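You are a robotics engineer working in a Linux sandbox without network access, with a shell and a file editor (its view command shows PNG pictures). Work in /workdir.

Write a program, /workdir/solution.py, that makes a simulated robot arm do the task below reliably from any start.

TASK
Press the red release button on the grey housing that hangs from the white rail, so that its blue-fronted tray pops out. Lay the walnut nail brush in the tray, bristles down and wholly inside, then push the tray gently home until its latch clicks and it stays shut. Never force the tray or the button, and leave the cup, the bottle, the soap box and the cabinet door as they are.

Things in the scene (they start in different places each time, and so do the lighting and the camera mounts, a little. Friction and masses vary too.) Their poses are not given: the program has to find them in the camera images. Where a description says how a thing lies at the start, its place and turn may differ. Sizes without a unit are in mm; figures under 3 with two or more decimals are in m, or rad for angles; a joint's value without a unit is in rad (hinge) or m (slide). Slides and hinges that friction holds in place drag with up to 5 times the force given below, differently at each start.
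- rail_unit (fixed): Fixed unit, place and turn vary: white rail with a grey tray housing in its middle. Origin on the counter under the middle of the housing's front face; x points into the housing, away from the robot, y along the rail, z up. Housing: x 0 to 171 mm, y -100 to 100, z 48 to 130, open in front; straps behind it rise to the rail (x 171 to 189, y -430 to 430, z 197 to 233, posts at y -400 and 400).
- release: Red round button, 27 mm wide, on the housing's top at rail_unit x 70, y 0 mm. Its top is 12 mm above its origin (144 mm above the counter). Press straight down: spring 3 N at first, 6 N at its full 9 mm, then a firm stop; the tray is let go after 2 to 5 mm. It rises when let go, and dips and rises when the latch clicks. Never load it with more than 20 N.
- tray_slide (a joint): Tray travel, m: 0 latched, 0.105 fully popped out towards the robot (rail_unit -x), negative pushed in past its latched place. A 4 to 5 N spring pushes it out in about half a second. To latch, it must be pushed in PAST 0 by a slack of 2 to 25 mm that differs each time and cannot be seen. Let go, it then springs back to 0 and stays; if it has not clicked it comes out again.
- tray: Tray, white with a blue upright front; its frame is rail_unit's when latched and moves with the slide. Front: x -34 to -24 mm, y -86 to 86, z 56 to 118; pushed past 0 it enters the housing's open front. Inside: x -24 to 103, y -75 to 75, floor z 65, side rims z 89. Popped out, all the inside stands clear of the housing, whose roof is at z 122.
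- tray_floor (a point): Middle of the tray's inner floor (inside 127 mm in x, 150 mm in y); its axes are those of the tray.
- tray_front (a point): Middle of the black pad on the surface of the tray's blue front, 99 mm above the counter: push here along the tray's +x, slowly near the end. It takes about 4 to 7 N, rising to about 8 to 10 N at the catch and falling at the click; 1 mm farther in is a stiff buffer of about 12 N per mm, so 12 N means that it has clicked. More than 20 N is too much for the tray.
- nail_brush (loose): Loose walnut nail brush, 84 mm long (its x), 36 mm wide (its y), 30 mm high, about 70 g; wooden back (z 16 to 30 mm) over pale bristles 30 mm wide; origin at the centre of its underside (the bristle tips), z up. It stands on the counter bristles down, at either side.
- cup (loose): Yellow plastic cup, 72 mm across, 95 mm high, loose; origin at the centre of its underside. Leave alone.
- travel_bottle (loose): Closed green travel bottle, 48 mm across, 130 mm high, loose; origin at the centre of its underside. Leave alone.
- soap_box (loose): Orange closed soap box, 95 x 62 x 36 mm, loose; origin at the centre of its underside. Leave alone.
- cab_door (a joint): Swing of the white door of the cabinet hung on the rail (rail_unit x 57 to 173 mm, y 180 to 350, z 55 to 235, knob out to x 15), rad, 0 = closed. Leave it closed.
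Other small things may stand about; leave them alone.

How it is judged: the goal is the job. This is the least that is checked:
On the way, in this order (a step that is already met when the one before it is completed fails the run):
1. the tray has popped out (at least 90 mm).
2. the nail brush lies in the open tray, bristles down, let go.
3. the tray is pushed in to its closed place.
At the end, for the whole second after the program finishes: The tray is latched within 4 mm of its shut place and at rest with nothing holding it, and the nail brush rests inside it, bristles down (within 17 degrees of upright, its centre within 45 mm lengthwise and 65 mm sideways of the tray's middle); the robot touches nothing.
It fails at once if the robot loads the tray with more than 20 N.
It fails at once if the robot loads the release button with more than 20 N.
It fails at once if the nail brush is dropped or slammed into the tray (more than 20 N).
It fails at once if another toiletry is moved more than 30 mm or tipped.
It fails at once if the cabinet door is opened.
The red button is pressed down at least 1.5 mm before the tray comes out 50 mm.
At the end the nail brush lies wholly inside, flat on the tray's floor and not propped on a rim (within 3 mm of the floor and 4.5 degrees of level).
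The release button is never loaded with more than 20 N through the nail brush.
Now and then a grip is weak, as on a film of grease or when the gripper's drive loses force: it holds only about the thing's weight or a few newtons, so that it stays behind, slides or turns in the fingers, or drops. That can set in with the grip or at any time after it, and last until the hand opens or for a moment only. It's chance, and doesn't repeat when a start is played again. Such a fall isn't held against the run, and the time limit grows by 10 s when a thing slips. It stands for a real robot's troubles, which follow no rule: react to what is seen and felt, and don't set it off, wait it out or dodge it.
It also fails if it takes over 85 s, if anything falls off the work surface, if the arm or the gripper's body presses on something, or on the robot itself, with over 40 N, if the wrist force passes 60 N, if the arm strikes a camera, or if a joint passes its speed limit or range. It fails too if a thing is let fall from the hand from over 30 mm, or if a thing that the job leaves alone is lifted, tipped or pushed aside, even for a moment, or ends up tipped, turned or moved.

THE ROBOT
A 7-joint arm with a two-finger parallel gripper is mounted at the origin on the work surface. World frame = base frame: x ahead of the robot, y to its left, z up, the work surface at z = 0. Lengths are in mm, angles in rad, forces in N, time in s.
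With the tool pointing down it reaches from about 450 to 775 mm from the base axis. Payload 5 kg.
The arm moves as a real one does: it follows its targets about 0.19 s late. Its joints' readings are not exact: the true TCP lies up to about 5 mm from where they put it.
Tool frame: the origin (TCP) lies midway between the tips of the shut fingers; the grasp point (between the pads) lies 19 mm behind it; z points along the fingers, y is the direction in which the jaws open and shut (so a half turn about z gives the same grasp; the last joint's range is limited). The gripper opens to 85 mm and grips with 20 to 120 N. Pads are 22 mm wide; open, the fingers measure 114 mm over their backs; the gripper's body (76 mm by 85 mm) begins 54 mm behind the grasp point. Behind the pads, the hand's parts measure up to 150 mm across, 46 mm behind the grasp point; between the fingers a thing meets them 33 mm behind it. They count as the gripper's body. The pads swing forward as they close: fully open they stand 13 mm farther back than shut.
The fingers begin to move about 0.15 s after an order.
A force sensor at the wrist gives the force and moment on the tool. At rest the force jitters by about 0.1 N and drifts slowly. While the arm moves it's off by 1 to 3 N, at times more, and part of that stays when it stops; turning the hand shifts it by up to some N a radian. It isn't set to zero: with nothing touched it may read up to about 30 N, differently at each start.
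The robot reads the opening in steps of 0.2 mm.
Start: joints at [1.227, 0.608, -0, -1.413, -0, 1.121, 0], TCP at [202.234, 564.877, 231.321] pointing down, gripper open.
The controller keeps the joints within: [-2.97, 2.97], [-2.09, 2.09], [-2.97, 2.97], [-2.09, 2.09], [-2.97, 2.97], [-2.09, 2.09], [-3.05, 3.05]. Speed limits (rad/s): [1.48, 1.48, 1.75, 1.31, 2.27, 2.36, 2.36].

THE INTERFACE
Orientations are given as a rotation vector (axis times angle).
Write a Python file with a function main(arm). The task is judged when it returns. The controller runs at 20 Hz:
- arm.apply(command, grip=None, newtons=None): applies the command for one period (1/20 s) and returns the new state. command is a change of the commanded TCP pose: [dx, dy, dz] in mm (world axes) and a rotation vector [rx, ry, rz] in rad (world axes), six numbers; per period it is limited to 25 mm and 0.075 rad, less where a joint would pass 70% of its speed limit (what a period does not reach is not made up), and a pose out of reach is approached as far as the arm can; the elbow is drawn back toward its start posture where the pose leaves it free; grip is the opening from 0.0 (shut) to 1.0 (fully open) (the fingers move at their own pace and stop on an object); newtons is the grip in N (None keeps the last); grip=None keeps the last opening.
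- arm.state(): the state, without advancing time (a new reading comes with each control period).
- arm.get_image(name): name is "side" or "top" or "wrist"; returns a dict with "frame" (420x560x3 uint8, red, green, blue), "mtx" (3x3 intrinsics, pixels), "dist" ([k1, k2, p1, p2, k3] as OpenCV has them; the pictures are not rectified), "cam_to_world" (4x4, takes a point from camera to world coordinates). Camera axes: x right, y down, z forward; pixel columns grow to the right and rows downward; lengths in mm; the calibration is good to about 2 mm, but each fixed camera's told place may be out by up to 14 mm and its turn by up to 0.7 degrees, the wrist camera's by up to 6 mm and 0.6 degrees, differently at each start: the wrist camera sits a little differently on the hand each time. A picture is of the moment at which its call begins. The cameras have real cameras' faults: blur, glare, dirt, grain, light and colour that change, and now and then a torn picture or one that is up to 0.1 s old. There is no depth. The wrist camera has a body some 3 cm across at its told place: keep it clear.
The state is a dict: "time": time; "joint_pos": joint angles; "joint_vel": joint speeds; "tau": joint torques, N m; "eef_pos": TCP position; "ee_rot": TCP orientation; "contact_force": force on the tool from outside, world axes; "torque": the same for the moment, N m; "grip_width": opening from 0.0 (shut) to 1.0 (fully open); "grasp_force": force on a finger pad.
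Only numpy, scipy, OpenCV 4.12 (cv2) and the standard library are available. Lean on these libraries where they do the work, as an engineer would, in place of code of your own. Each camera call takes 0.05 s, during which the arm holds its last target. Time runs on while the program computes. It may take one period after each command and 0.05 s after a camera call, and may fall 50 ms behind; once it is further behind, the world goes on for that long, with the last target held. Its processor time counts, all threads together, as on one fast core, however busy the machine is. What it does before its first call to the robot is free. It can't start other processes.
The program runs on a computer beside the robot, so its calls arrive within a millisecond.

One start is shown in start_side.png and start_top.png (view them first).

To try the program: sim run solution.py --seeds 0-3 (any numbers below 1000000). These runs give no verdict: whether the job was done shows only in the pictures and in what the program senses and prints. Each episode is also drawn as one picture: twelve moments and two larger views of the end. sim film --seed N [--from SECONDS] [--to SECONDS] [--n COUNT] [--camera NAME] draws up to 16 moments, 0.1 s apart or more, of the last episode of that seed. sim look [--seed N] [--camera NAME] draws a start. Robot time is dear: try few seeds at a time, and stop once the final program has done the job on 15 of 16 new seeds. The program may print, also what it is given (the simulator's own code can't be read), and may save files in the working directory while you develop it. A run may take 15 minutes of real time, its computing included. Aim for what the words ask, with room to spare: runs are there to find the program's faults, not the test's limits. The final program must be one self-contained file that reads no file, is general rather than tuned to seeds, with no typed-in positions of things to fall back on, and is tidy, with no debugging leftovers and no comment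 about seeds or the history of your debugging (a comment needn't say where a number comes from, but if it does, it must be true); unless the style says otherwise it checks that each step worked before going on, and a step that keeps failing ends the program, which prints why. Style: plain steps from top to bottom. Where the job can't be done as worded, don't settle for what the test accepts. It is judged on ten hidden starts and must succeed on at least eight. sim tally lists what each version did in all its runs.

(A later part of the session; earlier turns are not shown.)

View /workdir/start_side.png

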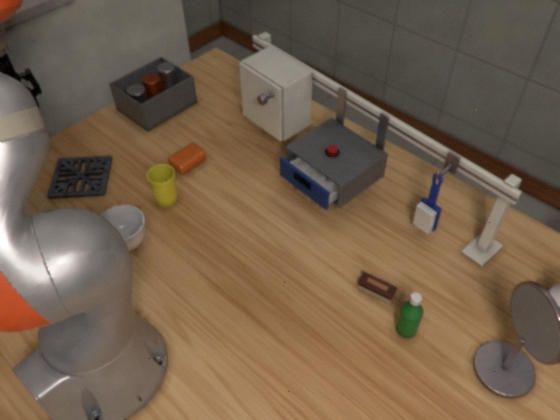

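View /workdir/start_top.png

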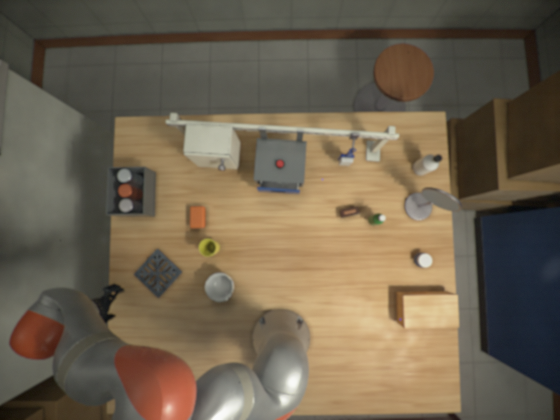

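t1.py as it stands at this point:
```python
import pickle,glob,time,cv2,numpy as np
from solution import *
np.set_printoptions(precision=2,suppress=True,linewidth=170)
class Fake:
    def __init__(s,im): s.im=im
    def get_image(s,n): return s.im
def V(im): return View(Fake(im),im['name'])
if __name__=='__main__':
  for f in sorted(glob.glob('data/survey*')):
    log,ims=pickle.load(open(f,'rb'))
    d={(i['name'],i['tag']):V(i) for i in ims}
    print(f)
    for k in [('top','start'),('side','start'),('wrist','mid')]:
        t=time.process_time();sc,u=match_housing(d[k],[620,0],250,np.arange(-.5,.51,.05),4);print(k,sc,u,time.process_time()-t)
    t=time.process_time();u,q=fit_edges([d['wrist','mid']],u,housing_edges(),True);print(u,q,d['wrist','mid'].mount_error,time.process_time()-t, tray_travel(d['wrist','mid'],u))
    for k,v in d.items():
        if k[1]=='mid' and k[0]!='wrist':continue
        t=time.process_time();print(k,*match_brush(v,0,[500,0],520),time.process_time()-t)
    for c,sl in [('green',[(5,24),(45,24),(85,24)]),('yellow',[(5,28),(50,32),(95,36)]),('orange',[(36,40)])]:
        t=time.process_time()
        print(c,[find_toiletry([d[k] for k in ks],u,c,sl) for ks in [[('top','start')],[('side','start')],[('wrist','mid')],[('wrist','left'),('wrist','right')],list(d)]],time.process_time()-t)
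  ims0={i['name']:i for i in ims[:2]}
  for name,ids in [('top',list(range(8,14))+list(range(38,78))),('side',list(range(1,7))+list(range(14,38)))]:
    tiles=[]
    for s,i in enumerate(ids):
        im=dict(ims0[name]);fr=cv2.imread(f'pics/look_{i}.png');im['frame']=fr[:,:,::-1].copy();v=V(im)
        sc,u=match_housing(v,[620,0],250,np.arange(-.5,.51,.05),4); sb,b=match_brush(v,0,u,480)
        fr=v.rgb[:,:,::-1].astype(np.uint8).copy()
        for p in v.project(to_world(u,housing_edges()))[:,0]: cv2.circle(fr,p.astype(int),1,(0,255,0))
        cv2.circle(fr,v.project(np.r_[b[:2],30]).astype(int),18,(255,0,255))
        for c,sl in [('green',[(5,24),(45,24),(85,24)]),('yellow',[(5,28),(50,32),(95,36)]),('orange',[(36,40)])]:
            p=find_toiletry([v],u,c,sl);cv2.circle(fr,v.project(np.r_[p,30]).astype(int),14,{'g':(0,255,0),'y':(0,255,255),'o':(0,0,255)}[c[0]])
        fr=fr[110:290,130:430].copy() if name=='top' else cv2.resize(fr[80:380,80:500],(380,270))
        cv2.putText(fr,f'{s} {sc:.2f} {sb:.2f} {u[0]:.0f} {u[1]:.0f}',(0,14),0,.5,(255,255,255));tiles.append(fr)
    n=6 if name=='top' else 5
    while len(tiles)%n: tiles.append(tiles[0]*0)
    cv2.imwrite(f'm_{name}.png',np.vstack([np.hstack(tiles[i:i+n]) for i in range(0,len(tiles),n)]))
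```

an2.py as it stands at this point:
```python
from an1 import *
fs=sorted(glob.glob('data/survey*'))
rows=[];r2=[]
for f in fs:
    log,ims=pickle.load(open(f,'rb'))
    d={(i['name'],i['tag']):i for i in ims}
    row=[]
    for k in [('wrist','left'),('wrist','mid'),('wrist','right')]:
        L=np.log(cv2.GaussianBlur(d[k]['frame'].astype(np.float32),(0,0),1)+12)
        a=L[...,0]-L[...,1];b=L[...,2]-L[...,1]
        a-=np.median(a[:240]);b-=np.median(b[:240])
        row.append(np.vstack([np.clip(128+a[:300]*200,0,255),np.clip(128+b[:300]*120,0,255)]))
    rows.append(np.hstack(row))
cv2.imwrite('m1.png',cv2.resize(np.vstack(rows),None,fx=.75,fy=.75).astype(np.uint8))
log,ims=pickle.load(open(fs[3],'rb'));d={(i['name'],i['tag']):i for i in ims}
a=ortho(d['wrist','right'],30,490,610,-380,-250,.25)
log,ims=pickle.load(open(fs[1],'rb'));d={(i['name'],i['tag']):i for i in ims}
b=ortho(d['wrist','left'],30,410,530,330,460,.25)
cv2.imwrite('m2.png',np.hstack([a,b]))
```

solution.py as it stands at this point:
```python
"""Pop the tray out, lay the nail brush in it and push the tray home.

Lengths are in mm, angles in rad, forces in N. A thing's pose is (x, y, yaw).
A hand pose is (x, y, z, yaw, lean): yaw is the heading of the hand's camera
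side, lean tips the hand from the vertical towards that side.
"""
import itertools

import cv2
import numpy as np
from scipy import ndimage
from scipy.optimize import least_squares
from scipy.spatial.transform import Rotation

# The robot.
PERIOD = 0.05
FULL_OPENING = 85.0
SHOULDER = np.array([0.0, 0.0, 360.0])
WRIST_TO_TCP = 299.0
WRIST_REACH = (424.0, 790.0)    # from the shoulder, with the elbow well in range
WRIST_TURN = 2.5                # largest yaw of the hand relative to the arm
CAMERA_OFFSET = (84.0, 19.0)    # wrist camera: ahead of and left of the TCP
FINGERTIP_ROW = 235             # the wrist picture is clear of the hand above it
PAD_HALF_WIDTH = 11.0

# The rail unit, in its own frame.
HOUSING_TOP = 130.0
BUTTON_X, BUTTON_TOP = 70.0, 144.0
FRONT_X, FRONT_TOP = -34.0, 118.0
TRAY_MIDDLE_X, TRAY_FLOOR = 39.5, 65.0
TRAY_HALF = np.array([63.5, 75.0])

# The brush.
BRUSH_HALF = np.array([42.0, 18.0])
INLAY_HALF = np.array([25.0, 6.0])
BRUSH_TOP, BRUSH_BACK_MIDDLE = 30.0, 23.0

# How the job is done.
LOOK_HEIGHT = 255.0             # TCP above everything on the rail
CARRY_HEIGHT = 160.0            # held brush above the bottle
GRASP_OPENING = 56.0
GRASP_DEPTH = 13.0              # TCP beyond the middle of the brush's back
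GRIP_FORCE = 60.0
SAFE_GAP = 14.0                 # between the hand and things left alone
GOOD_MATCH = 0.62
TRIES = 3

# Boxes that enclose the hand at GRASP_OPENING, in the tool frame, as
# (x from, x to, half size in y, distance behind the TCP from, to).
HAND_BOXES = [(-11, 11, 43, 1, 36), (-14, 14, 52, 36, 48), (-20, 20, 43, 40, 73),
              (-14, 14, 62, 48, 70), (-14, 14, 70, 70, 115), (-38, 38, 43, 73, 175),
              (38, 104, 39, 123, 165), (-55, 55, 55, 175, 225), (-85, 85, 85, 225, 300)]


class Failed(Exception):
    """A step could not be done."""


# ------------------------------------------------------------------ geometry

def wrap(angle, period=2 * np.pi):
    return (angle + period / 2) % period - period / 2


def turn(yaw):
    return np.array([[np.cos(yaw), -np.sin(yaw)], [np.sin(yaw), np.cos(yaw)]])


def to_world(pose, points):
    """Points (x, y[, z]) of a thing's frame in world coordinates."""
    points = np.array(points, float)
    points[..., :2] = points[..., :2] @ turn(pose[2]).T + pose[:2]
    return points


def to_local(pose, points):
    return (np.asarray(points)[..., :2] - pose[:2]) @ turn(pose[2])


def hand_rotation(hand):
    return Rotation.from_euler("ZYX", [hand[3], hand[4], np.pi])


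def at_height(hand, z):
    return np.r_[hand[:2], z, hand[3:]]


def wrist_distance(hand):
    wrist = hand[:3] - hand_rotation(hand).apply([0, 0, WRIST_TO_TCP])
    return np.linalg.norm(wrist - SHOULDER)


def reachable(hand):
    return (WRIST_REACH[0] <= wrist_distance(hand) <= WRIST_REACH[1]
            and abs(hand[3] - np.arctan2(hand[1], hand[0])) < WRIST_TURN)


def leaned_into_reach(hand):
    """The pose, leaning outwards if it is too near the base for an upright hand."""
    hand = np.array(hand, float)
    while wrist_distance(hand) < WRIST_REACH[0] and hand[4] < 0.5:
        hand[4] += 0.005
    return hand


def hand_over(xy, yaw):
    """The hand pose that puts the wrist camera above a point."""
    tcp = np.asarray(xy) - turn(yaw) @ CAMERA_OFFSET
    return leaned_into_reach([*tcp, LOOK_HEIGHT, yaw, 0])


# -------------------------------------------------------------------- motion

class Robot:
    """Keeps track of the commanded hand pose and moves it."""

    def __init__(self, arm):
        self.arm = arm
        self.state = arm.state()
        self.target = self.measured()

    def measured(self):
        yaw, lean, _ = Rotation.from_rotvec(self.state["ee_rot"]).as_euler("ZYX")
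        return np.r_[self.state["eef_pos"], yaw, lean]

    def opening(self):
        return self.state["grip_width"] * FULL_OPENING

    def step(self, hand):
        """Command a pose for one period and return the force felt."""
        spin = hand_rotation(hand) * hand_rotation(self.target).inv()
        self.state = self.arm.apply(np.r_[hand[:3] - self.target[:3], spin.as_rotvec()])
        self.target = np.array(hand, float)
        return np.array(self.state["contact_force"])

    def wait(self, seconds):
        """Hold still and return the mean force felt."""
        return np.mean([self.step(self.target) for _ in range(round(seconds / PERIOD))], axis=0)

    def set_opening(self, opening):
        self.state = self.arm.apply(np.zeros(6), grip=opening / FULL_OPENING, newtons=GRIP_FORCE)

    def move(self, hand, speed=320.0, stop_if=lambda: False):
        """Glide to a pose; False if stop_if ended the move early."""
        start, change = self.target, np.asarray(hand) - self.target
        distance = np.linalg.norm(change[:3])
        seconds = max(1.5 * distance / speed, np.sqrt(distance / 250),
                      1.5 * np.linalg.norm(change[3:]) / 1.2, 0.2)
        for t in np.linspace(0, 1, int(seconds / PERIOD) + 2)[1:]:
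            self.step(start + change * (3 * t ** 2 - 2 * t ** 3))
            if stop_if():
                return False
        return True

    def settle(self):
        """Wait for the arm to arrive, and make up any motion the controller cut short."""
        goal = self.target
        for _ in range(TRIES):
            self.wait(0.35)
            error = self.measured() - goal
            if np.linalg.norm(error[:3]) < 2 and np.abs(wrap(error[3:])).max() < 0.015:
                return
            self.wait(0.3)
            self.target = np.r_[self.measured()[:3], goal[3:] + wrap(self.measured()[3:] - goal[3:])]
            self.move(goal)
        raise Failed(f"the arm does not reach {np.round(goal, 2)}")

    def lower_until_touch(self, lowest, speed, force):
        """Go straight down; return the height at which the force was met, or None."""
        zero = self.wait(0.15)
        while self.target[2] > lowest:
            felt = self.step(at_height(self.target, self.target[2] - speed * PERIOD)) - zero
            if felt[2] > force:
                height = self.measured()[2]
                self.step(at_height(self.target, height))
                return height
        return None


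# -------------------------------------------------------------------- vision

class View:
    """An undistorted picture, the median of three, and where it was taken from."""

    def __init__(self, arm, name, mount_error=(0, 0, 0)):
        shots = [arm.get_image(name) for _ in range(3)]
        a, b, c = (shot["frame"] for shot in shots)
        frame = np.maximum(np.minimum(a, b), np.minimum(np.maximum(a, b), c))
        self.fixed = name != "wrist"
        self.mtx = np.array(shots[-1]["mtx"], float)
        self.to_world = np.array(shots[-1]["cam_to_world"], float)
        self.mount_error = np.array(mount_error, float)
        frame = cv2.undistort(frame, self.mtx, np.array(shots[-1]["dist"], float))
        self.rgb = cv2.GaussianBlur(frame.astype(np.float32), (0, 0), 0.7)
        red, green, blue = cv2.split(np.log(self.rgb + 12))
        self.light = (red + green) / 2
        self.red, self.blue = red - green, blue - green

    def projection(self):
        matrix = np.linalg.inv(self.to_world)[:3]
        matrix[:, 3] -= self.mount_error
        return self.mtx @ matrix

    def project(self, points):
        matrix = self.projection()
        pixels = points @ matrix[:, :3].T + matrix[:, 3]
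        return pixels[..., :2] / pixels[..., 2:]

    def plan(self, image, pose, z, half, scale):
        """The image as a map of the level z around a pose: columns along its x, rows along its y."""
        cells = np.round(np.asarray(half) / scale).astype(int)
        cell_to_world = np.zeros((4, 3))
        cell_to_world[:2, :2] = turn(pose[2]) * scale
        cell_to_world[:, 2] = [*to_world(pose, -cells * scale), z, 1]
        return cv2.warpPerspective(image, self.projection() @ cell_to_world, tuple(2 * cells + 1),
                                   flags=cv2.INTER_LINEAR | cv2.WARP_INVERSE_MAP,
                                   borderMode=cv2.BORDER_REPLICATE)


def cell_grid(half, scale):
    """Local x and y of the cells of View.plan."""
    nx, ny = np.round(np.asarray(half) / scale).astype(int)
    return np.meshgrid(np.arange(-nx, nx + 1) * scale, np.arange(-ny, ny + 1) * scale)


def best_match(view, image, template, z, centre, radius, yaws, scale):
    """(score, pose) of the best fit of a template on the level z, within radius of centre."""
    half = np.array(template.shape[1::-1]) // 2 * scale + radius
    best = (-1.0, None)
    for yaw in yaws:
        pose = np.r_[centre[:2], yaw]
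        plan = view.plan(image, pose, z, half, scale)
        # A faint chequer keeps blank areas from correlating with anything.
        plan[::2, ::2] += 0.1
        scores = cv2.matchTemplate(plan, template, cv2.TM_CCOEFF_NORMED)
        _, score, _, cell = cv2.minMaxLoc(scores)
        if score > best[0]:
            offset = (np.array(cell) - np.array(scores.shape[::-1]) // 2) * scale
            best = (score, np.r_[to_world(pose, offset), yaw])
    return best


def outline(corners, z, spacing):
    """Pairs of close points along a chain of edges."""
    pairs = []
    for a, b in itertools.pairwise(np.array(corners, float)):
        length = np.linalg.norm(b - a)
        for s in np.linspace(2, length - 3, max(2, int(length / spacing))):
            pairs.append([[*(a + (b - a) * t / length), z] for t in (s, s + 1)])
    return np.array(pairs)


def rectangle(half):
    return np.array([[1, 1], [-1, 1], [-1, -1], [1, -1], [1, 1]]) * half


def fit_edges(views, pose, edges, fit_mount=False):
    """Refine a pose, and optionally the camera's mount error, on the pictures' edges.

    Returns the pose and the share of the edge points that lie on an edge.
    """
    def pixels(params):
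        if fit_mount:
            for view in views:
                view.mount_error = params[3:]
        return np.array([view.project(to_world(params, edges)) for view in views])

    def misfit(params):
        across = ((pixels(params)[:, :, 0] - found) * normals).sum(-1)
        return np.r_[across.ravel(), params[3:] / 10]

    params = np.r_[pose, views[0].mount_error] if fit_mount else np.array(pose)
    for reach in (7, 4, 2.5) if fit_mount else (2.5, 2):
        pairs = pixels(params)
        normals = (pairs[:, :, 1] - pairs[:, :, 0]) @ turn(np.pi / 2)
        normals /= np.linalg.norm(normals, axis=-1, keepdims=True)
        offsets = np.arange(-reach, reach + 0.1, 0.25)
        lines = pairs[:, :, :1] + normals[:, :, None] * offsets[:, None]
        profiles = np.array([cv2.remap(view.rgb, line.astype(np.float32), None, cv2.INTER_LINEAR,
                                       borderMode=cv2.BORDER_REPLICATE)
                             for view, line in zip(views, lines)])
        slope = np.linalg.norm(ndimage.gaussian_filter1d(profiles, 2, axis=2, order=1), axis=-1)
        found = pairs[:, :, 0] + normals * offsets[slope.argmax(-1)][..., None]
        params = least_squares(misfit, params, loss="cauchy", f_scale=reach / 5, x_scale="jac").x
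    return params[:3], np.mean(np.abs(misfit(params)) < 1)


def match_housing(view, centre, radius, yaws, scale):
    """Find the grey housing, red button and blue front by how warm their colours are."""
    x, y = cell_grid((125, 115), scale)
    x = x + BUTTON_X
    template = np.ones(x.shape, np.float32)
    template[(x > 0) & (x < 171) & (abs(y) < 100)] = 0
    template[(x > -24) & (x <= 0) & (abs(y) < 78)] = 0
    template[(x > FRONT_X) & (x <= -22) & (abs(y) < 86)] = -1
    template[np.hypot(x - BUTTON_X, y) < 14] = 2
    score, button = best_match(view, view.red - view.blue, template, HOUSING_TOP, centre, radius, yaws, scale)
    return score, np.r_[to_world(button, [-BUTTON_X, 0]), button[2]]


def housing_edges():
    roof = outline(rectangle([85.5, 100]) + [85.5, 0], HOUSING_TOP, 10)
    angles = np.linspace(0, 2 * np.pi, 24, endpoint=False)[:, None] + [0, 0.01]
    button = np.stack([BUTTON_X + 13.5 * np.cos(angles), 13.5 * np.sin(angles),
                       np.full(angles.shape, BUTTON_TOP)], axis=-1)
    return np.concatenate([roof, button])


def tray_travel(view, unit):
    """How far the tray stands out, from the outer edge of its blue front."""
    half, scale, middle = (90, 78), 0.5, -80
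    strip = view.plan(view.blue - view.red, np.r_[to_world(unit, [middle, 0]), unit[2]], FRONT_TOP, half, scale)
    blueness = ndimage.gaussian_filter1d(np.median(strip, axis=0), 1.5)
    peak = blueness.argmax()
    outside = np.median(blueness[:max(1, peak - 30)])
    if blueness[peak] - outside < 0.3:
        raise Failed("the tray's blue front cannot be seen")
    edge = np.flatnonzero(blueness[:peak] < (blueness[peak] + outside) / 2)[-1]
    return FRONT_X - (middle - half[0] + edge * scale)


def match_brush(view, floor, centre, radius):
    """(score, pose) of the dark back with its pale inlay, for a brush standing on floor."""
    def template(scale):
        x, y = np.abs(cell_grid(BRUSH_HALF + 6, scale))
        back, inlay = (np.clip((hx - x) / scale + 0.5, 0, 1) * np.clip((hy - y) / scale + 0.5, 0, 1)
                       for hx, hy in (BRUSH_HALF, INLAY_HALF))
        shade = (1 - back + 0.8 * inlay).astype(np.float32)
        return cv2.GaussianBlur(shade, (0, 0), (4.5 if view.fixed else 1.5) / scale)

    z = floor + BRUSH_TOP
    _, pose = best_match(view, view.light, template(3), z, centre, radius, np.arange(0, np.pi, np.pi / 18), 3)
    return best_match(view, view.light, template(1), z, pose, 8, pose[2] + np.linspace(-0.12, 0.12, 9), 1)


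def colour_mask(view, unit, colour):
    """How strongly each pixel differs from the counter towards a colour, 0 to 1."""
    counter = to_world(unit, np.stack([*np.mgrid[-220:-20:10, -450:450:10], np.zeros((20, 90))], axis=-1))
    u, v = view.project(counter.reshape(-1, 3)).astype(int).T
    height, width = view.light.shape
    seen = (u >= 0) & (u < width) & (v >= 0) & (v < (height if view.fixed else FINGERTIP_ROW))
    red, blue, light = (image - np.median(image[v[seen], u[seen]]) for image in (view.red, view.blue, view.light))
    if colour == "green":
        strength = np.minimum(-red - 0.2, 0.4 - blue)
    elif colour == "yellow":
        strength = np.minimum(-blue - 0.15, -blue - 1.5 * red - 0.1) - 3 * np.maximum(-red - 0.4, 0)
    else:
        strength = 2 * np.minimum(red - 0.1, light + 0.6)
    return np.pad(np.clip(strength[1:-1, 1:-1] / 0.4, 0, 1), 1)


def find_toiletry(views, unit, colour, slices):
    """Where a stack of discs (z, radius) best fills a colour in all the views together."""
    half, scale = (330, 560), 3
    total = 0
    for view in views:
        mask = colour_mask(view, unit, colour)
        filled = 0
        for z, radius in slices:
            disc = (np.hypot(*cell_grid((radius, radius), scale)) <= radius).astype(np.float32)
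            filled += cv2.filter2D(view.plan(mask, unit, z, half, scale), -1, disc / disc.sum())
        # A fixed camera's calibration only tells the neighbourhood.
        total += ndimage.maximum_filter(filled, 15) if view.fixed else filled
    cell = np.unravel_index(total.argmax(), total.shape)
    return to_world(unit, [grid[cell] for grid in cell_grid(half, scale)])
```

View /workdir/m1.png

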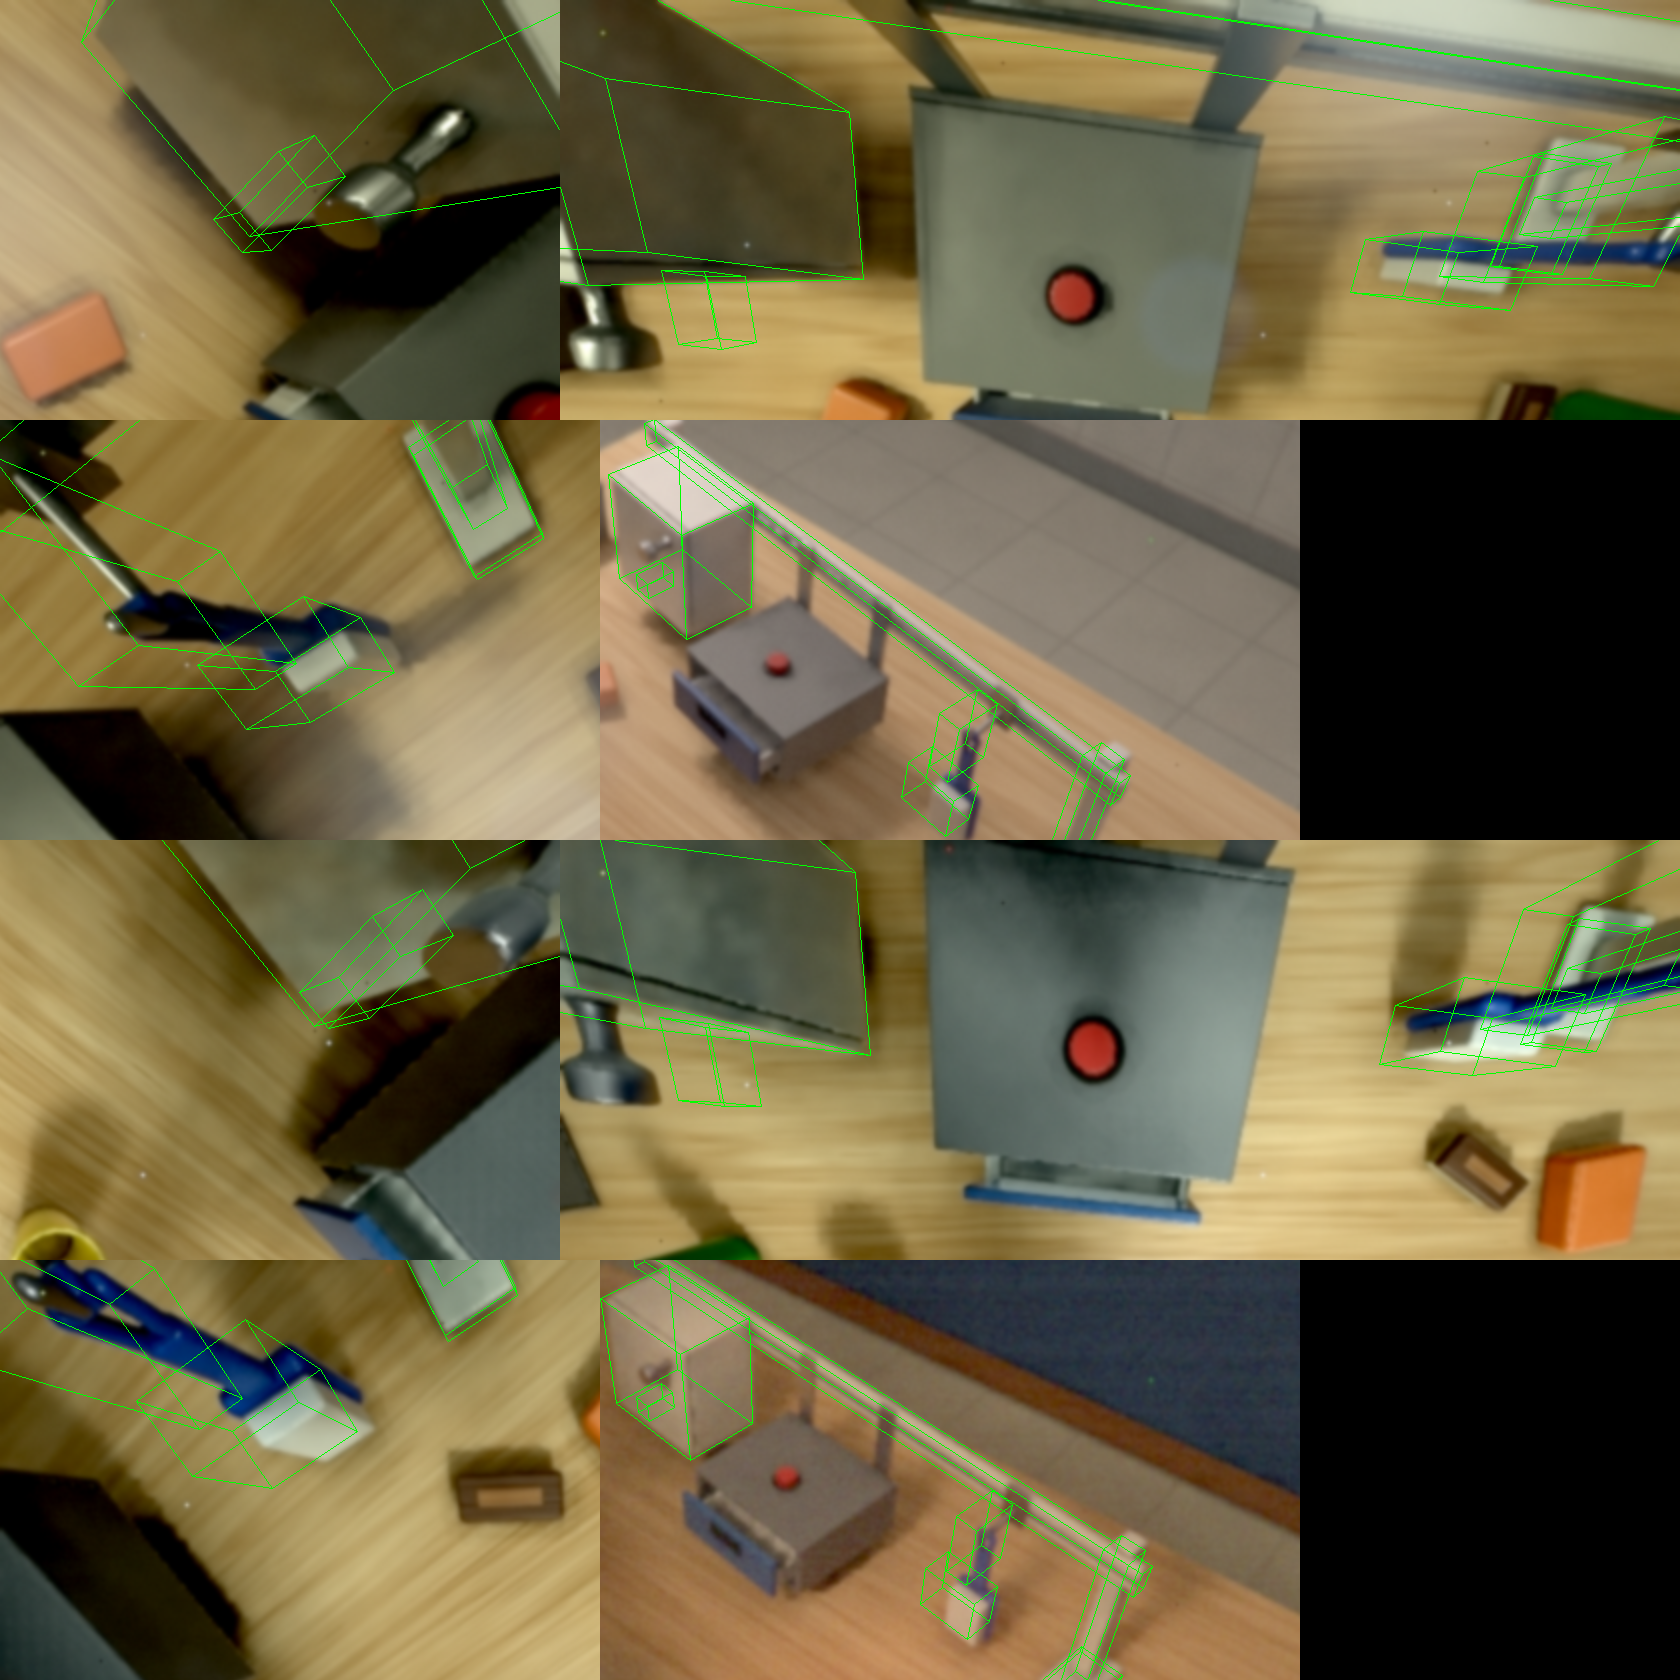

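```bash
cd /workdir; python3 - <<'E'
s=open('solution.py').read()
a=s.index('def best_match');b=s.index('def outline')
s=s[:a]+'''def best_match(view, image, templates, z, centre, radius, yaws, scale):
    """(score, pose) where concentric templates best fit the level z, within radius of centre."""
    half = np.array(templates[0].shape[::-1]) // 2 * scale + radius
    best = (-1.0, None)
    for yaw in yaws:
        pose = np.r_[centre[:2], yaw]
        plan = view.plan(image, pose, z, half, scale)
        plan[::2, ::2] += 0.1    # keeps blank areas from correlating with anything
        scores = 0
        for template in templates:
            dy, dx = (np.array(templates[0].shape) - template.shape) // 2
            inner = plan[dy:plan.shape[0] - dy, dx:plan.shape[1] - dx]
            scores += cv2.matchTemplate(inner, template, cv2.TM_CCOEFF_NORMED) / len(templates)
        _, score, _, cell = cv2.minMaxLoc(scores)
        if score > best[0]:
            offset = (np.array(cell) - np.array(scores.shape[::-1]) // 2) * scale
            best = (score, np.r_[to_world(pose, offset), yaw])
    return best


'''+s[b:]
s=s.replace("view.red - view.blue, template, HOUSING_TOP","view.red - view.blue, [template], HOUSING_TOP")
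a=s.index('def match_brush');b=s.index('def find_toiletry')
s=s[:a]+'''def against_counter(view, unit):
    """The red, blue and light images less the counter's values in front of the rail."""
    counter = to_world(unit, np.stack([*np.mgrid[-220:100:10, -450:450:10], np.zeros((32, 90))], axis=-1))
    u, v = view.project(counter.reshape(-1, 3)).astype(int).T
    height, width = view.light.shape
    seen = (u >= 0) & (u < width) & (v >= 0) & (v < (height if view.fixed else FINGERTIP_ROW))
    return [image - np.median(image[v[seen], u[seen]]) for image in (view.red, view.blue, view.light)]


def match_brush(view, unit, floor, centre, radius):
    """(score, pose) of the dark back with its pale inlay, for a brush standing on floor."""
    def template(margin, scale):
        x, y = np.abs(cell_grid(BRUSH_HALF + margin, scale))
        back, inlay = (np.clip((hx - x) / scale + 0.5, 0, 1) * np.clip((hy - y) / scale + 0.5, 0, 1)
                       for hx, hy in (BRUSH_HALF, INLAY_HALF))
        shade = (1 - back + 0.8 * inlay).astype(np.float32)
        return cv2.GaussianBlur(shade, (0, 0), (5 if view.fixed else 1.5) / scale)

    if view.fixed:
        # Too far away to show the inlay well: look for something dark and reddish.
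        image, margins = view.light - 4 * np.minimum(against_counter(view, unit)[0], 0.1), (15,)
    else:
        image, margins = view.light, (6, -3)
    z = floor + BRUSH_TOP
    _, pose = best_match(view, image, [template(m, 3) for m in margins], z, centre, radius,
                         np.arange(0, np.pi, np.pi / 18), 3)
    return best_match(view, image, [template(m, 1) for m in margins], z, pose, 6,
                      pose[2] + np.linspace(-0.12, 0.12, 13), 1)


def colour_mask(view, unit, colour):
    """How strongly each pixel differs from the counter towards a colour, 0 to 1."""
    red, blue, light = against_counter(view, unit)
    if colour == "green":
        strength = np.minimum(-red - 0.2, 0.4 - blue)
    elif colour == "yellow":
        strength = np.minimum(-blue - 0.15, -blue - 1.5 * red - 0.1) - 3 * np.maximum(-red - 0.4, 0)
    else:
        strength = 2 * np.minimum(red - 0.1, light + 0.6)
    return np.pad(np.clip(strength[1:-1, 1:-1] / 0.4, 0, 1), 1)


'''+s[b:]
open('solution.py','w').write(s)
t=open('t1.py').read().replace("match_brush(v,0,[500,0],520)","match_brush(v,u,0,[500,0],520)").replace("match_brush(v,0,u,480)","match_brush(v,u,0,u,520)")
open('t1.py','w').write(t)
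E
python3 t1.py | grep -v "^[gyo]"
```

View /workdir/m_top.png

```text
data/survey_1799219802.835.pkl
('top', 'start') 0.8484216332435608 [532.06  65.1   -0.1 ] 0.014748645999999921
('side', 'start') 0.5979404449462891 [532.86  73.06  -0.1 ] 0.01238683500000004
('wrist', 'mid') 0.8408845067024231 [523.3   57.94  -0.1 ] 0.012517155000000058
[522.1   59.76  -0.12] 0.7920792079207921 [-0.    0.12 -0.35] 0.026779040000000087 0.0
('side', 'start') 0.8622435927391052 [ 473.98 -358.02   -0.02] 0.07245974800000021
('top', 'start') 0.898815929889679 [ 470. -366.    0.] 0.07349029500000004
('wrist', 'start') 0.4659806489944458 [673.06 186.03   2.79] 0.09920465700000003
('wrist', 'left') 0.5193451642990112 [ 36.8  199.39   0.87] 0.11556935499999987
('wrist', 'mid') 0.7998591065406799 [ 463.43 -374.42    3.05] 0.1125089720000001
('wrist', 'right') 0.7731608152389526 [ 461.04 -368.     -0.04] 0.10498112700000006
data/survey_1799219815.092.pkl
('top', 'start') 0.832598090171814 [622.79  -7.76   0.1 ] 0.0131419850000003
('side', 'start') 0.5063443183898926 [571.99 -43.67   0.15] 0.011997795000000089
('wrist', 'mid') 0.7394355535507202 [626.37  -3.38   0.1 ] 0.013508235000000202
[625.47  -0.18   0.09] 0.8316831683168316 [ 0.   -0.58  1.93] 0.024234219999999862 -0.5
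('side', 'start') 0.7163973450660706 [467.86 383.3    2.42] 0.0770421429999999
('top', 'start') 0.81559818983078 [469.35 395.35   2.81] 0.07087550300000034
('wrist', 'start') 0.6625152826309204 [477.71 400.73   2.73] 0.09738281800000026
('wrist', 'left') 0.8304398059844971 [472.08 402.8    2.75] 0.10204078699999997
('wrist', 'mid') 0.7398385405540466 [472.55 398.42   2.73] 0.1112519660000002
('wrist', 'right') 0.555472195148468 [469.1  397.54   2.71] 0.09850546699999985
data/survey_1799219827.750.pkl
('top', 'start') 0.877826988697052 [ 560.47 -109.16   -0.05] 0.013965815999999798
('side', 'start') 0.4589011073112488 [770.4  235.81   0.05] 0.012724835000000212
('wrist', 'mid') 0.748742938041687 [ 564.26 -113.36   -0.05] 0.01360811499999981
[ 564.17 -111.53   -0.05] 0.8415841584158416 [ 0.   -0.88  4.65] 0.01496996599999978 0.5
('side', 'start') 0.6818045973777771 [ 392.56 -299.9     2.09] 0.06673808800000014
('top', 'start') 0.7714088559150696 [426.38 301.88   0.25] 0.06620383299999988
('wrist', 'start') 0.5569677352905273 [491.9   66.22   1.9 ] 0.10202867900000001
('wrist', 'left') 0.8654201030731201 [430.73 312.6    0.23] 0.10420759600000018
('wrist', 'mid') 0.5197105407714844 [267.09 508.59   2.64] 0.09729878600000008
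('wrist', 'right') 0.5638258457183838 [151.02 -37.93   2.75] 0.09388440800000009
data/survey_1799219839.966.pkl
('top', 'start') 0.8759773969650269 [557.36  53.97  -0.15] 0.01310248499999922
('side', 'start') 0.4861041307449341 [545.19  35.65  -0.1 ] 0.012994015000000303
('wrist', 'mid') 0.8175309896469116 [570.26  45.19  -0.1 ] 0.013253814999999669
[570.93  45.43  -0.11] 0.8316831683168316 [-0.    0.81 -3.4 ] 0.015873645999999297 -0.5
('side', 'start') 0.8841503858566284 [ 531.95 -318.69    1.03] 0.07472048300000012
('top', 'start') 0.8958323001861572 [ 539.07 -301.8     0.95] 0.0731730060000002
('wrist', 'start') 0.4998486638069153 [716.05 -46.71   2.79] 0.11379030700000037
('wrist', 'left') 0.5329933166503906 [135.49 286.66   1.01] 0.10794267499999943
('wrist', 'mid') 0.6955658197402954 [ 553.96 -310.66    0.99] 0.10684647100000078
('wrist', 'right') 0.7477767467498779 [ 547.09 -312.35    1.01] 0.1148441619999998
```

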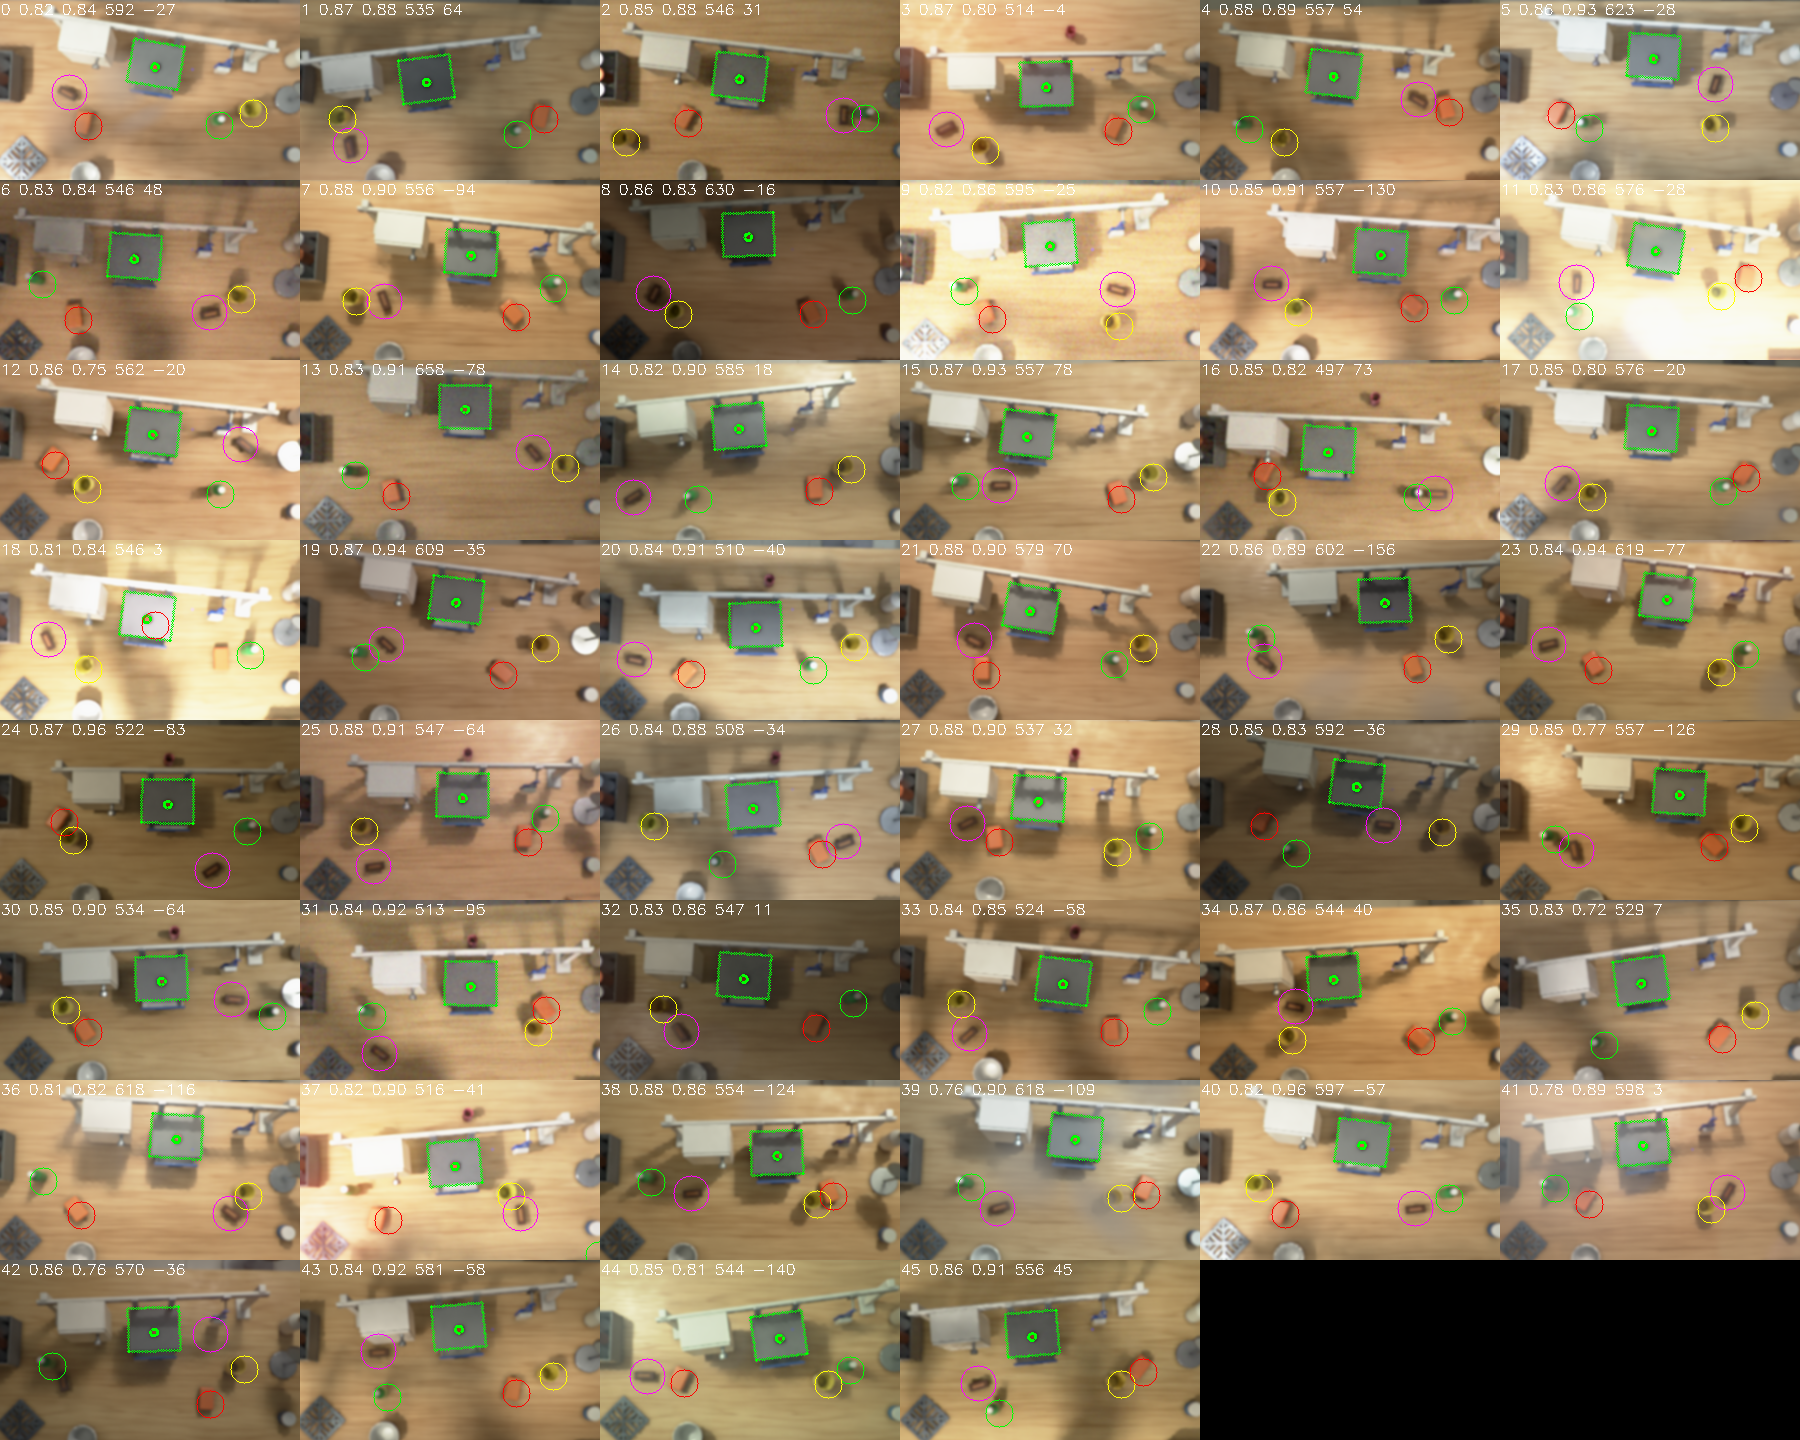

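```bash
cd /workdir; cat >> solution.py <<'E'


# ------------------------------------------------------------------ planning

def find_obstacles(views, unit):
    """Everything the hand must keep off, as upright prisms (pose, half size, rounding, top)."""
    bottle = find_toiletry(views, unit, "green", [(5, 24), (45, 24), (85, 24)])
    cup = find_toiletry(views, unit, "yellow", [(5, 28), (50, 32), (95, 36)])
    soap = find_toiletry(views, unit, "orange", [(36, 40)])
    x, y = np.abs(cell_grid((54, 38), 2))
    lid = ((x < 47.5) & (y < 31)).astype(np.float32)
    score, box = best_match(views[-1], views[-1].red, [lid], 36, soap, 16, np.arange(0, np.pi, np.pi / 24), 2)
    obstacles = [(np.r_[bottle, 0], (0, 0), 24, 130), (np.r_[cup, 0], (0, 0), 36, 95),
                 (box, (44, 28), 4, 36) if score > GOOD_MATCH else (np.r_[soap, 0], (0, 0), 58, 36)]
    for x0, x1, y0, y1, top in UNIT_BOXES:
        middle = to_world(unit, [(x0 + x1) / 2, (y0 + y1) / 2])
        obstacles.append((np.r_[middle, unit[2]], ((x1 - x0) / 2, (y1 - y0) / 2), 0, top))
    return obstacles


def hand_surface():
    """Points on the surfaces of HAND_BOXES, in the tool frame."""
    points = []
    for x0, x1, half_y, near, far in HAND_BOXES:
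        axes = [np.linspace(a, b, int((b - a) / 14) + 2) for a, b in ((x0, x1), (-half_y, half_y), (-far, -near))]
        box = np.stack(np.meshgrid(*axes), axis=-1).reshape(-1, 3)
        points.append(box[((box == box.min(0)) | (box == box.max(0))).any(1)])
    return np.concatenate(points)


HAND_POINTS = hand_surface()
BRUSH_POINTS = outline(rectangle(BRUSH_HALF), 0, 8)[:, 0]


def gap(points, obstacles):
    """The least distance from the points to any obstacle."""
    least = np.inf
    for pose, half, rounding, top in obstacles:
        beyond = np.abs(to_local(pose, points)) - half
        aside = np.hypot(*np.maximum(beyond, 0).T) - rounding
        above = np.maximum(points[:, 2] - top, 0)
        least = min(least, np.where(above > 0, np.hypot(np.maximum(aside, 0), above), aside).min())
    return least


def hand_gap(hand, obstacles):
    return gap(hand_rotation(hand).apply(HAND_POINTS) + hand[:3], obstacles)


def grasps(brush, floor, offsets=(0,), leans=(0,)):
    """Reachable hand poses with the jaws across the brush, offset along it and leaning."""
    yaw = wrap(brush[2], np.pi)
    for flip, offset, lean in itertools.product((-np.pi, 0, np.pi), offsets, leans):
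        hand = np.r_[to_world(brush, [offset, 0, floor + BRUSH_BACK_MIDDLE]), yaw + flip, lean]
        hand[:3] += hand_rotation(hand).apply([0, 0, GRASP_DEPTH])
        if reachable(hand):
            yield hand


def central_grasp(brush, obstacles, least_gap):
    """The upright grasp at the brush's middle that has room and needs the least turning, or None."""
    roomy = [hand for hand in grasps(brush, 0) if hand_gap(hand, obstacles) >= least_gap]
    return min(roomy, key=lambda hand: abs(hand[3]), default=None)


def plan_pulling_clear(brush, obstacles):
    """A grasp near the end of a crowded brush, and the shift that brings it into the open."""
    options = grasps(brush, 0, offsets=(-28, -14, 0, 14, 28), leans=(-0.55, -0.3, 0, 0.3, 0.55))
    ranked = sorted(((min(hand_gap(hand, obstacles), SAFE_GAP + 6) - abs(hand[4]), tuple(hand)) for hand in options))
    for room, hand in reversed(ranked[-4:]):
        if room < 4:
            break
        carried = np.concatenate([hand_rotation(hand).apply(HAND_POINTS) + hand[:3], to_world(brush, BRUSH_POINTS)])
        least = min(gap(carried, obstacles) - 2, SAFE_GAP)
        for distance, heading in itertools.product((35, 70, 110, 150), np.arange(0, 2 * np.pi, np.pi / 8)):
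            shift = np.r_[turn(heading) @ [distance, 0], 0]
            if (reachable(hand + np.r_[shift, 0, 0])
                    and central_grasp(brush + shift, obstacles, SAFE_GAP + 10) is not None
                    and all(gap(carried + shift * t, obstacles) > least for t in np.linspace(0.1, 1, 10))):
                return np.array(hand), shift
    raise Failed("there is no room to grasp the brush")


def carry_height(start, end, obstacles):
    """The lowest height at which the hand can go from above one pose to above another."""
    for z in (CARRY_HEIGHT, (CARRY_HEIGHT + LOOK_HEIGHT) / 2):
        if all(hand_gap(at_height(hand, z), obstacles) > SAFE_GAP for hand in np.linspace(start, end, 20)):
            return z
    return LOOK_HEIGHT
E
python3 - <<'E'
s=open('/workdir/solution.py').read()
s=s.replace('''
# The brush.''','''# Boxes that enclose it with the tray out, as (x from, to, y from, to, top).
UNIT_BOXES = [(0, 171, -100, 100, 130),         # housing
              (-129, 0, -80, 80, 89),           # tray
              (-139, -129, -86, 86, 118),       # tray front
              (57, 173, 180, 350, 235),         # cabinet
              (15, 57, 190, 235, 220),          # its knob
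              (90, 171, -305, -215, 225),       # hook and what hangs on it
              (135, 225, -430, -370, 12),       # foot of the post beside it
              (160, 200, -430, 430, 260)]       # rail, straps and posts

# The brush.''').replace("GOOD_MATCH = 0.62","GOOD_MATCH = 0.64")
open('/workdir/solution.py','w').write(s)
E
cat > t2.py <<'E'
from t1 import *
log,ims=pickle.load(open(sorted(glob.glob('data/survey*'))[0],'rb'))
for s,i in enumerate(list(range(8,14))+list(range(38,78))):
    im=dict(ims[1]);im['frame']=cv2.imread(f'pics/look_{i}.png')[:,:,::-1].copy();v=V(im)
    sc,u=match_housing(v,[620,0],250,np.arange(-.5,.51,.05),4); sb,b=match_brush(v,u,0,u,520)
    v.fixed_=True
    import solution; mf=ndimage.maximum_filter; ndimage.maximum_filter=lambda a,n:a
    ob=find_obstacles([v],u); ndimage.maximum_filter=mf
    t=time.process_time()
    g=[[round(hand_gap(h,[o])) for o in ob] for h in grasps(b,0)]
    out=''
    if central_grasp(b,ob,SAFE_GAP) is None:
        try: h,sh=plan_pulling_clear(b,ob); out=f'PULL {to_local(b,h)} lean {h[4]} gap {hand_gap(h,ob):.0f} {sh}'
        except Failed as e: out=str(e)
    print(s,u,b,to_local(u,b),round(np.hypot(*b[:2])),[(min(x),int(np.argmin(x))) for x in g],out,round(time.process_time()-t,2))
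E
python3 t2.py; sim look --seed 35; sim look --seed 42
```

View /workdir/pics/look_78.png

```text
0 [575.11  10.83  -0.15] [566.04 363.18   1.26] [-61.63 347.04] 673 [(22, 7), (22, 7)]  0.0
1 [518.23  97.89   0.15] [341.77 436.39   0.17] [-123.89  361.07] 554 [(38, 1), (63, 1)]  0.0
2 [532.06  65.1   -0.1 ] [ 469.12 -365.9    -0.06] [ -19.6  -435.13] 595 [(-20, 0)] PULL [-21.21   0.  ] lean -0.55 gap 11 [-70.   0.   0.] 0.05
3 [498.  32.  -0.] [810.05 -77.05   0.76] [ 312.05 -109.05] 814 [] there is no room to grasp the brush 0.02
4 [542.02  84.21  -0.1 ] [ 534.25 -261.25    0.99] [  26.76 -344.51] 595 [(10, 8), (0, 8)] PULL [17.84  0.  ] lean 0.3 gap 32 [-77.78  77.78   0.  ] 0.1
5 [610.41   8.49  -0.05] [ 597.35 -249.61    2.79] [  -0.15 -258.43] 647 [(0, 8)] PULL [10.16  0.  ] lean -0.3 gap 28 [-49.5 -49.5   0. ] 0.07
6 [529.92  80.6   -0.05] [ 398.97 -223.63    1.82] [-115.58 -310.39] 457 [(38, 1), (54, 1)]  0.0
7 [543.96 -56.69  -0.1 ] [443.2  296.17   0.37] [-135.48  341.04] 533 [(39, 1)]  0.0
8 [613.01  19.68   0.05] [475.38 425.18   2.81] [-117.19  411.88] 638 [(4, 1), (4, 1)] PULL [-28.   0.] lean 0.0 gap 24 [35.  0.  0.] 0.05
9 [581.25  14.08   0.05] [ 492.56 -258.64    1.38] [-102.2  -267.95] 556 [(29, 1), (29, 1)]  0.0
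10 [545.09 -96.38  -0.05] [517.05 352.66   1.53] [-50.45 447.08] 626 [(25, 6), (25, 6)]  0.0
11 [562.05   4.71  -0.15] [525.05 331.75  -0.04] [-85.46 317.84] 621 [(18, 7)]  0.0
12 [546.77  11.37  -0.1 ] [ 399.46 -178.05    1.71] [-127.66 -203.18] 437 [(3, 0), (11, 0)] there is no room to grasp the brush 0.2
13 [644.17 -37.25  -0.05] [ 564.32 -324.87    0.66] [ -65.37 -291.24] 651 [(34, 1), (34, 1)]  0.0
14 [568.64  51.13   0.1 ] [377.06 510.94   2.09] [-144.71  476.64] 635 [(118, 0), (123, 6)]  0.0
15 [540.83 112.47  -0.1 ] [425.79 230.42   1.61] [-126.24  105.89] 484 [(0, 4), (0, 4)] PULL [24.16 -0.  ] lean -0.3 gap 28 [-77.78  77.78   0.  ] 0.11
16 [478.98 103.18  -0.05] [ 393.98 -327.82    1.57] [ -63.35 -434.71] 513 [(25, 0), (3, 0)]  0.0
17 [558.68  15.08  -0.05] [432.41 387.33   2.48] [-144.71  365.47] 581 [(6, 1), (6, 1)] PULL [28. -0.] lean 0.0 gap 27 [32.34 13.39  0.  ] 0.06
18 [533.24  36.85  -0.1 ] [536.49 452.06   0.41] [-38.23 413.46] 702 [(-52, 2)] there is no room to grasp the brush 0.02
19 [594.89   7.84  -0.15] [514.16 289.67   0.87] [-121.94  266.6 ] 590 [(24, 0)]  0.0
20 [498.  -4.  -0.] [451.22 507.9    1.36] [-46.78 511.9 ] 679 [(72, 6)]  0.0
21 [564.53 101.43  -0.15] [529.67 338.65   1.12] [-69.93 229.35] 629 [(14, 7)] PULL [20.79  0.  ] lean -0.55 gap 19 [-13.39  32.34   0.  ] 0.04
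22 [ 592.04 -121.55    0.05] [443.29 378.96   0.97] [-123.55  507.32] 583 [(13, 0)] PULL [-28.  -0.] lean 0.0 gap 20 [ 0. 35.  0.] 0.04
23 [608.09 -38.65  -0.15] [514.7  450.68   1.81] [-165.47  469.88] 684 [(107, 2), (107, 2)]  0.0
24 [510. -52.  -0.] [ 326.84 -232.8     2.11] [-183.16 -180.8 ] 401 [] PULL [-28.   0.] lean 0.0 gap 61 [35.  0.  0.] 0.02
25 [534. -32.  -0.] [337.85 337.55   1.75] [-196.15  369.55] 478 [(73, 1), (73, 1)]  0.0
26 [493.76   1.69   0.05] [ 441.48 -363.19    2.  ] [ -70.45 -361.81] 572 [(60, 2)]  0.0
27 [521.13  65.02  -0.05] [519.1  368.64   1.98] [-17.2  303.14] 637 [(0, 6), (0, 6)] PULL [ 7.21 -0.  ] lean 0.55 gap 28 [-64.67  26.79   0.  ] 0.09
28 [577.87   2.32  -0.15] [ 510.79 -118.84    1.49] [ -48.23 -129.82] 524 [(7, 3), (7, 3)] PULL [-10.16   0.  ] lean 0.3 gap 23 [-32.34 -13.39   0.  ] 0.07
29 [545.49 -88.39  -0.05] [405.7  329.75   0.23] [-160.52  410.63] 523 [(28, 0)]  0.0
30 [519.33 -29.07   0.05] [ 533.37 -316.03    1.53] [  -0.32 -287.3 ] 620 [(10, 8), (10, 8)] PULL [-10.16   0.  ] lean -0.3 gap 22 [-24.75  24.75   0.  ] 0.07
31 [502. -60.  -0.] [311.19 313.5    0.99] [-190.81  373.5 ] 442 [(63, 0)]  0.0
32 [531.91  40.45  -0.05] [401.14 305.32   0.66] [-143.84  258.  ] 504 [(39, 1)]  0.0
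33 [510.94 -25.24  -0.1 ] [391.93 359.21   2.29] [-156.79  370.65] 532 [(52, 1), (52, 1)]  0.0
34 [530.11  75.6    0.05] [506.32 251.4    1.36] [-14.98 176.77] 565 [(0, 6), (0, 6)] there is no room to grasp the brush 0.04
35 [515.33  36.77   0.15] [ 100.33 -476.15    0.04] [-486.99 -445.14] 487 [(271, 2), (243, 2)]  0.0
36 [610.01 -79.6   -0.05] [ 392.9  -309.81    0.97] [-205.33 -240.77] 500 [(1, 1), (1, 1)] PULL [-21.21  -0.  ] lean 0.55 gap 25 [-13.39  32.34   0.  ] 0.07
37 [506.17  -7.4    0.1 ] [ 392.27 -269.4     0.1 ] [-139.49 -249.32] 476 [(24, 1), (24, 1)]  0.0
38 [542. -88.  -0.] [478.51 266.32   1.73] [-63.49 354.32] 548 [(23, 6), (23, 6)]  0.0
39 [606.84 -71.04  -0.1 ] [415.26 238.39   1.81] [-221.52  288.76] 479 [(88, 0), (74, 0)]  0.0
40 [582.8  -18.65  -0.15] [ 413.91 -247.51    1.69] [-132.79 -251.53] 482 [(4, 0), (57, 5)]  0.0
41 [584.36  35.07   0.15] [ 479.33 -296.89    2.64] [-153.46 -312.54] 564 [(14, 1)]  0.0
42 [557.88   0.9    0.05] [ 637.06 -230.46    2.89] [  67.52 -235.02] 677 [(0, 8)] there is no room to grasp the brush 0.06
43 [568.27 -25.29   0.1 ] [568.33 321.71   1.63] [ 34.7  345.26] 653 [(0, 6), (0, 6)] PULL [21.21 -0.  ] lean 0.55 gap 6 [-106.07  106.07    0.  ] 0.12
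44 [ 532.3  -102.25    0.15] [464.27 451.26   1.34] [ 15.46 557.46] 647 [(73, 2)]  0.0
45 [541.96  76.59   0.1 ] [432.4  318.24   1.81] [-84.89 251.38] 537 [(16, 7), (16, 7)]  0.0
picture: /workdir/pics/look_78.png
picture: /workdir/pics/look_79.png
```

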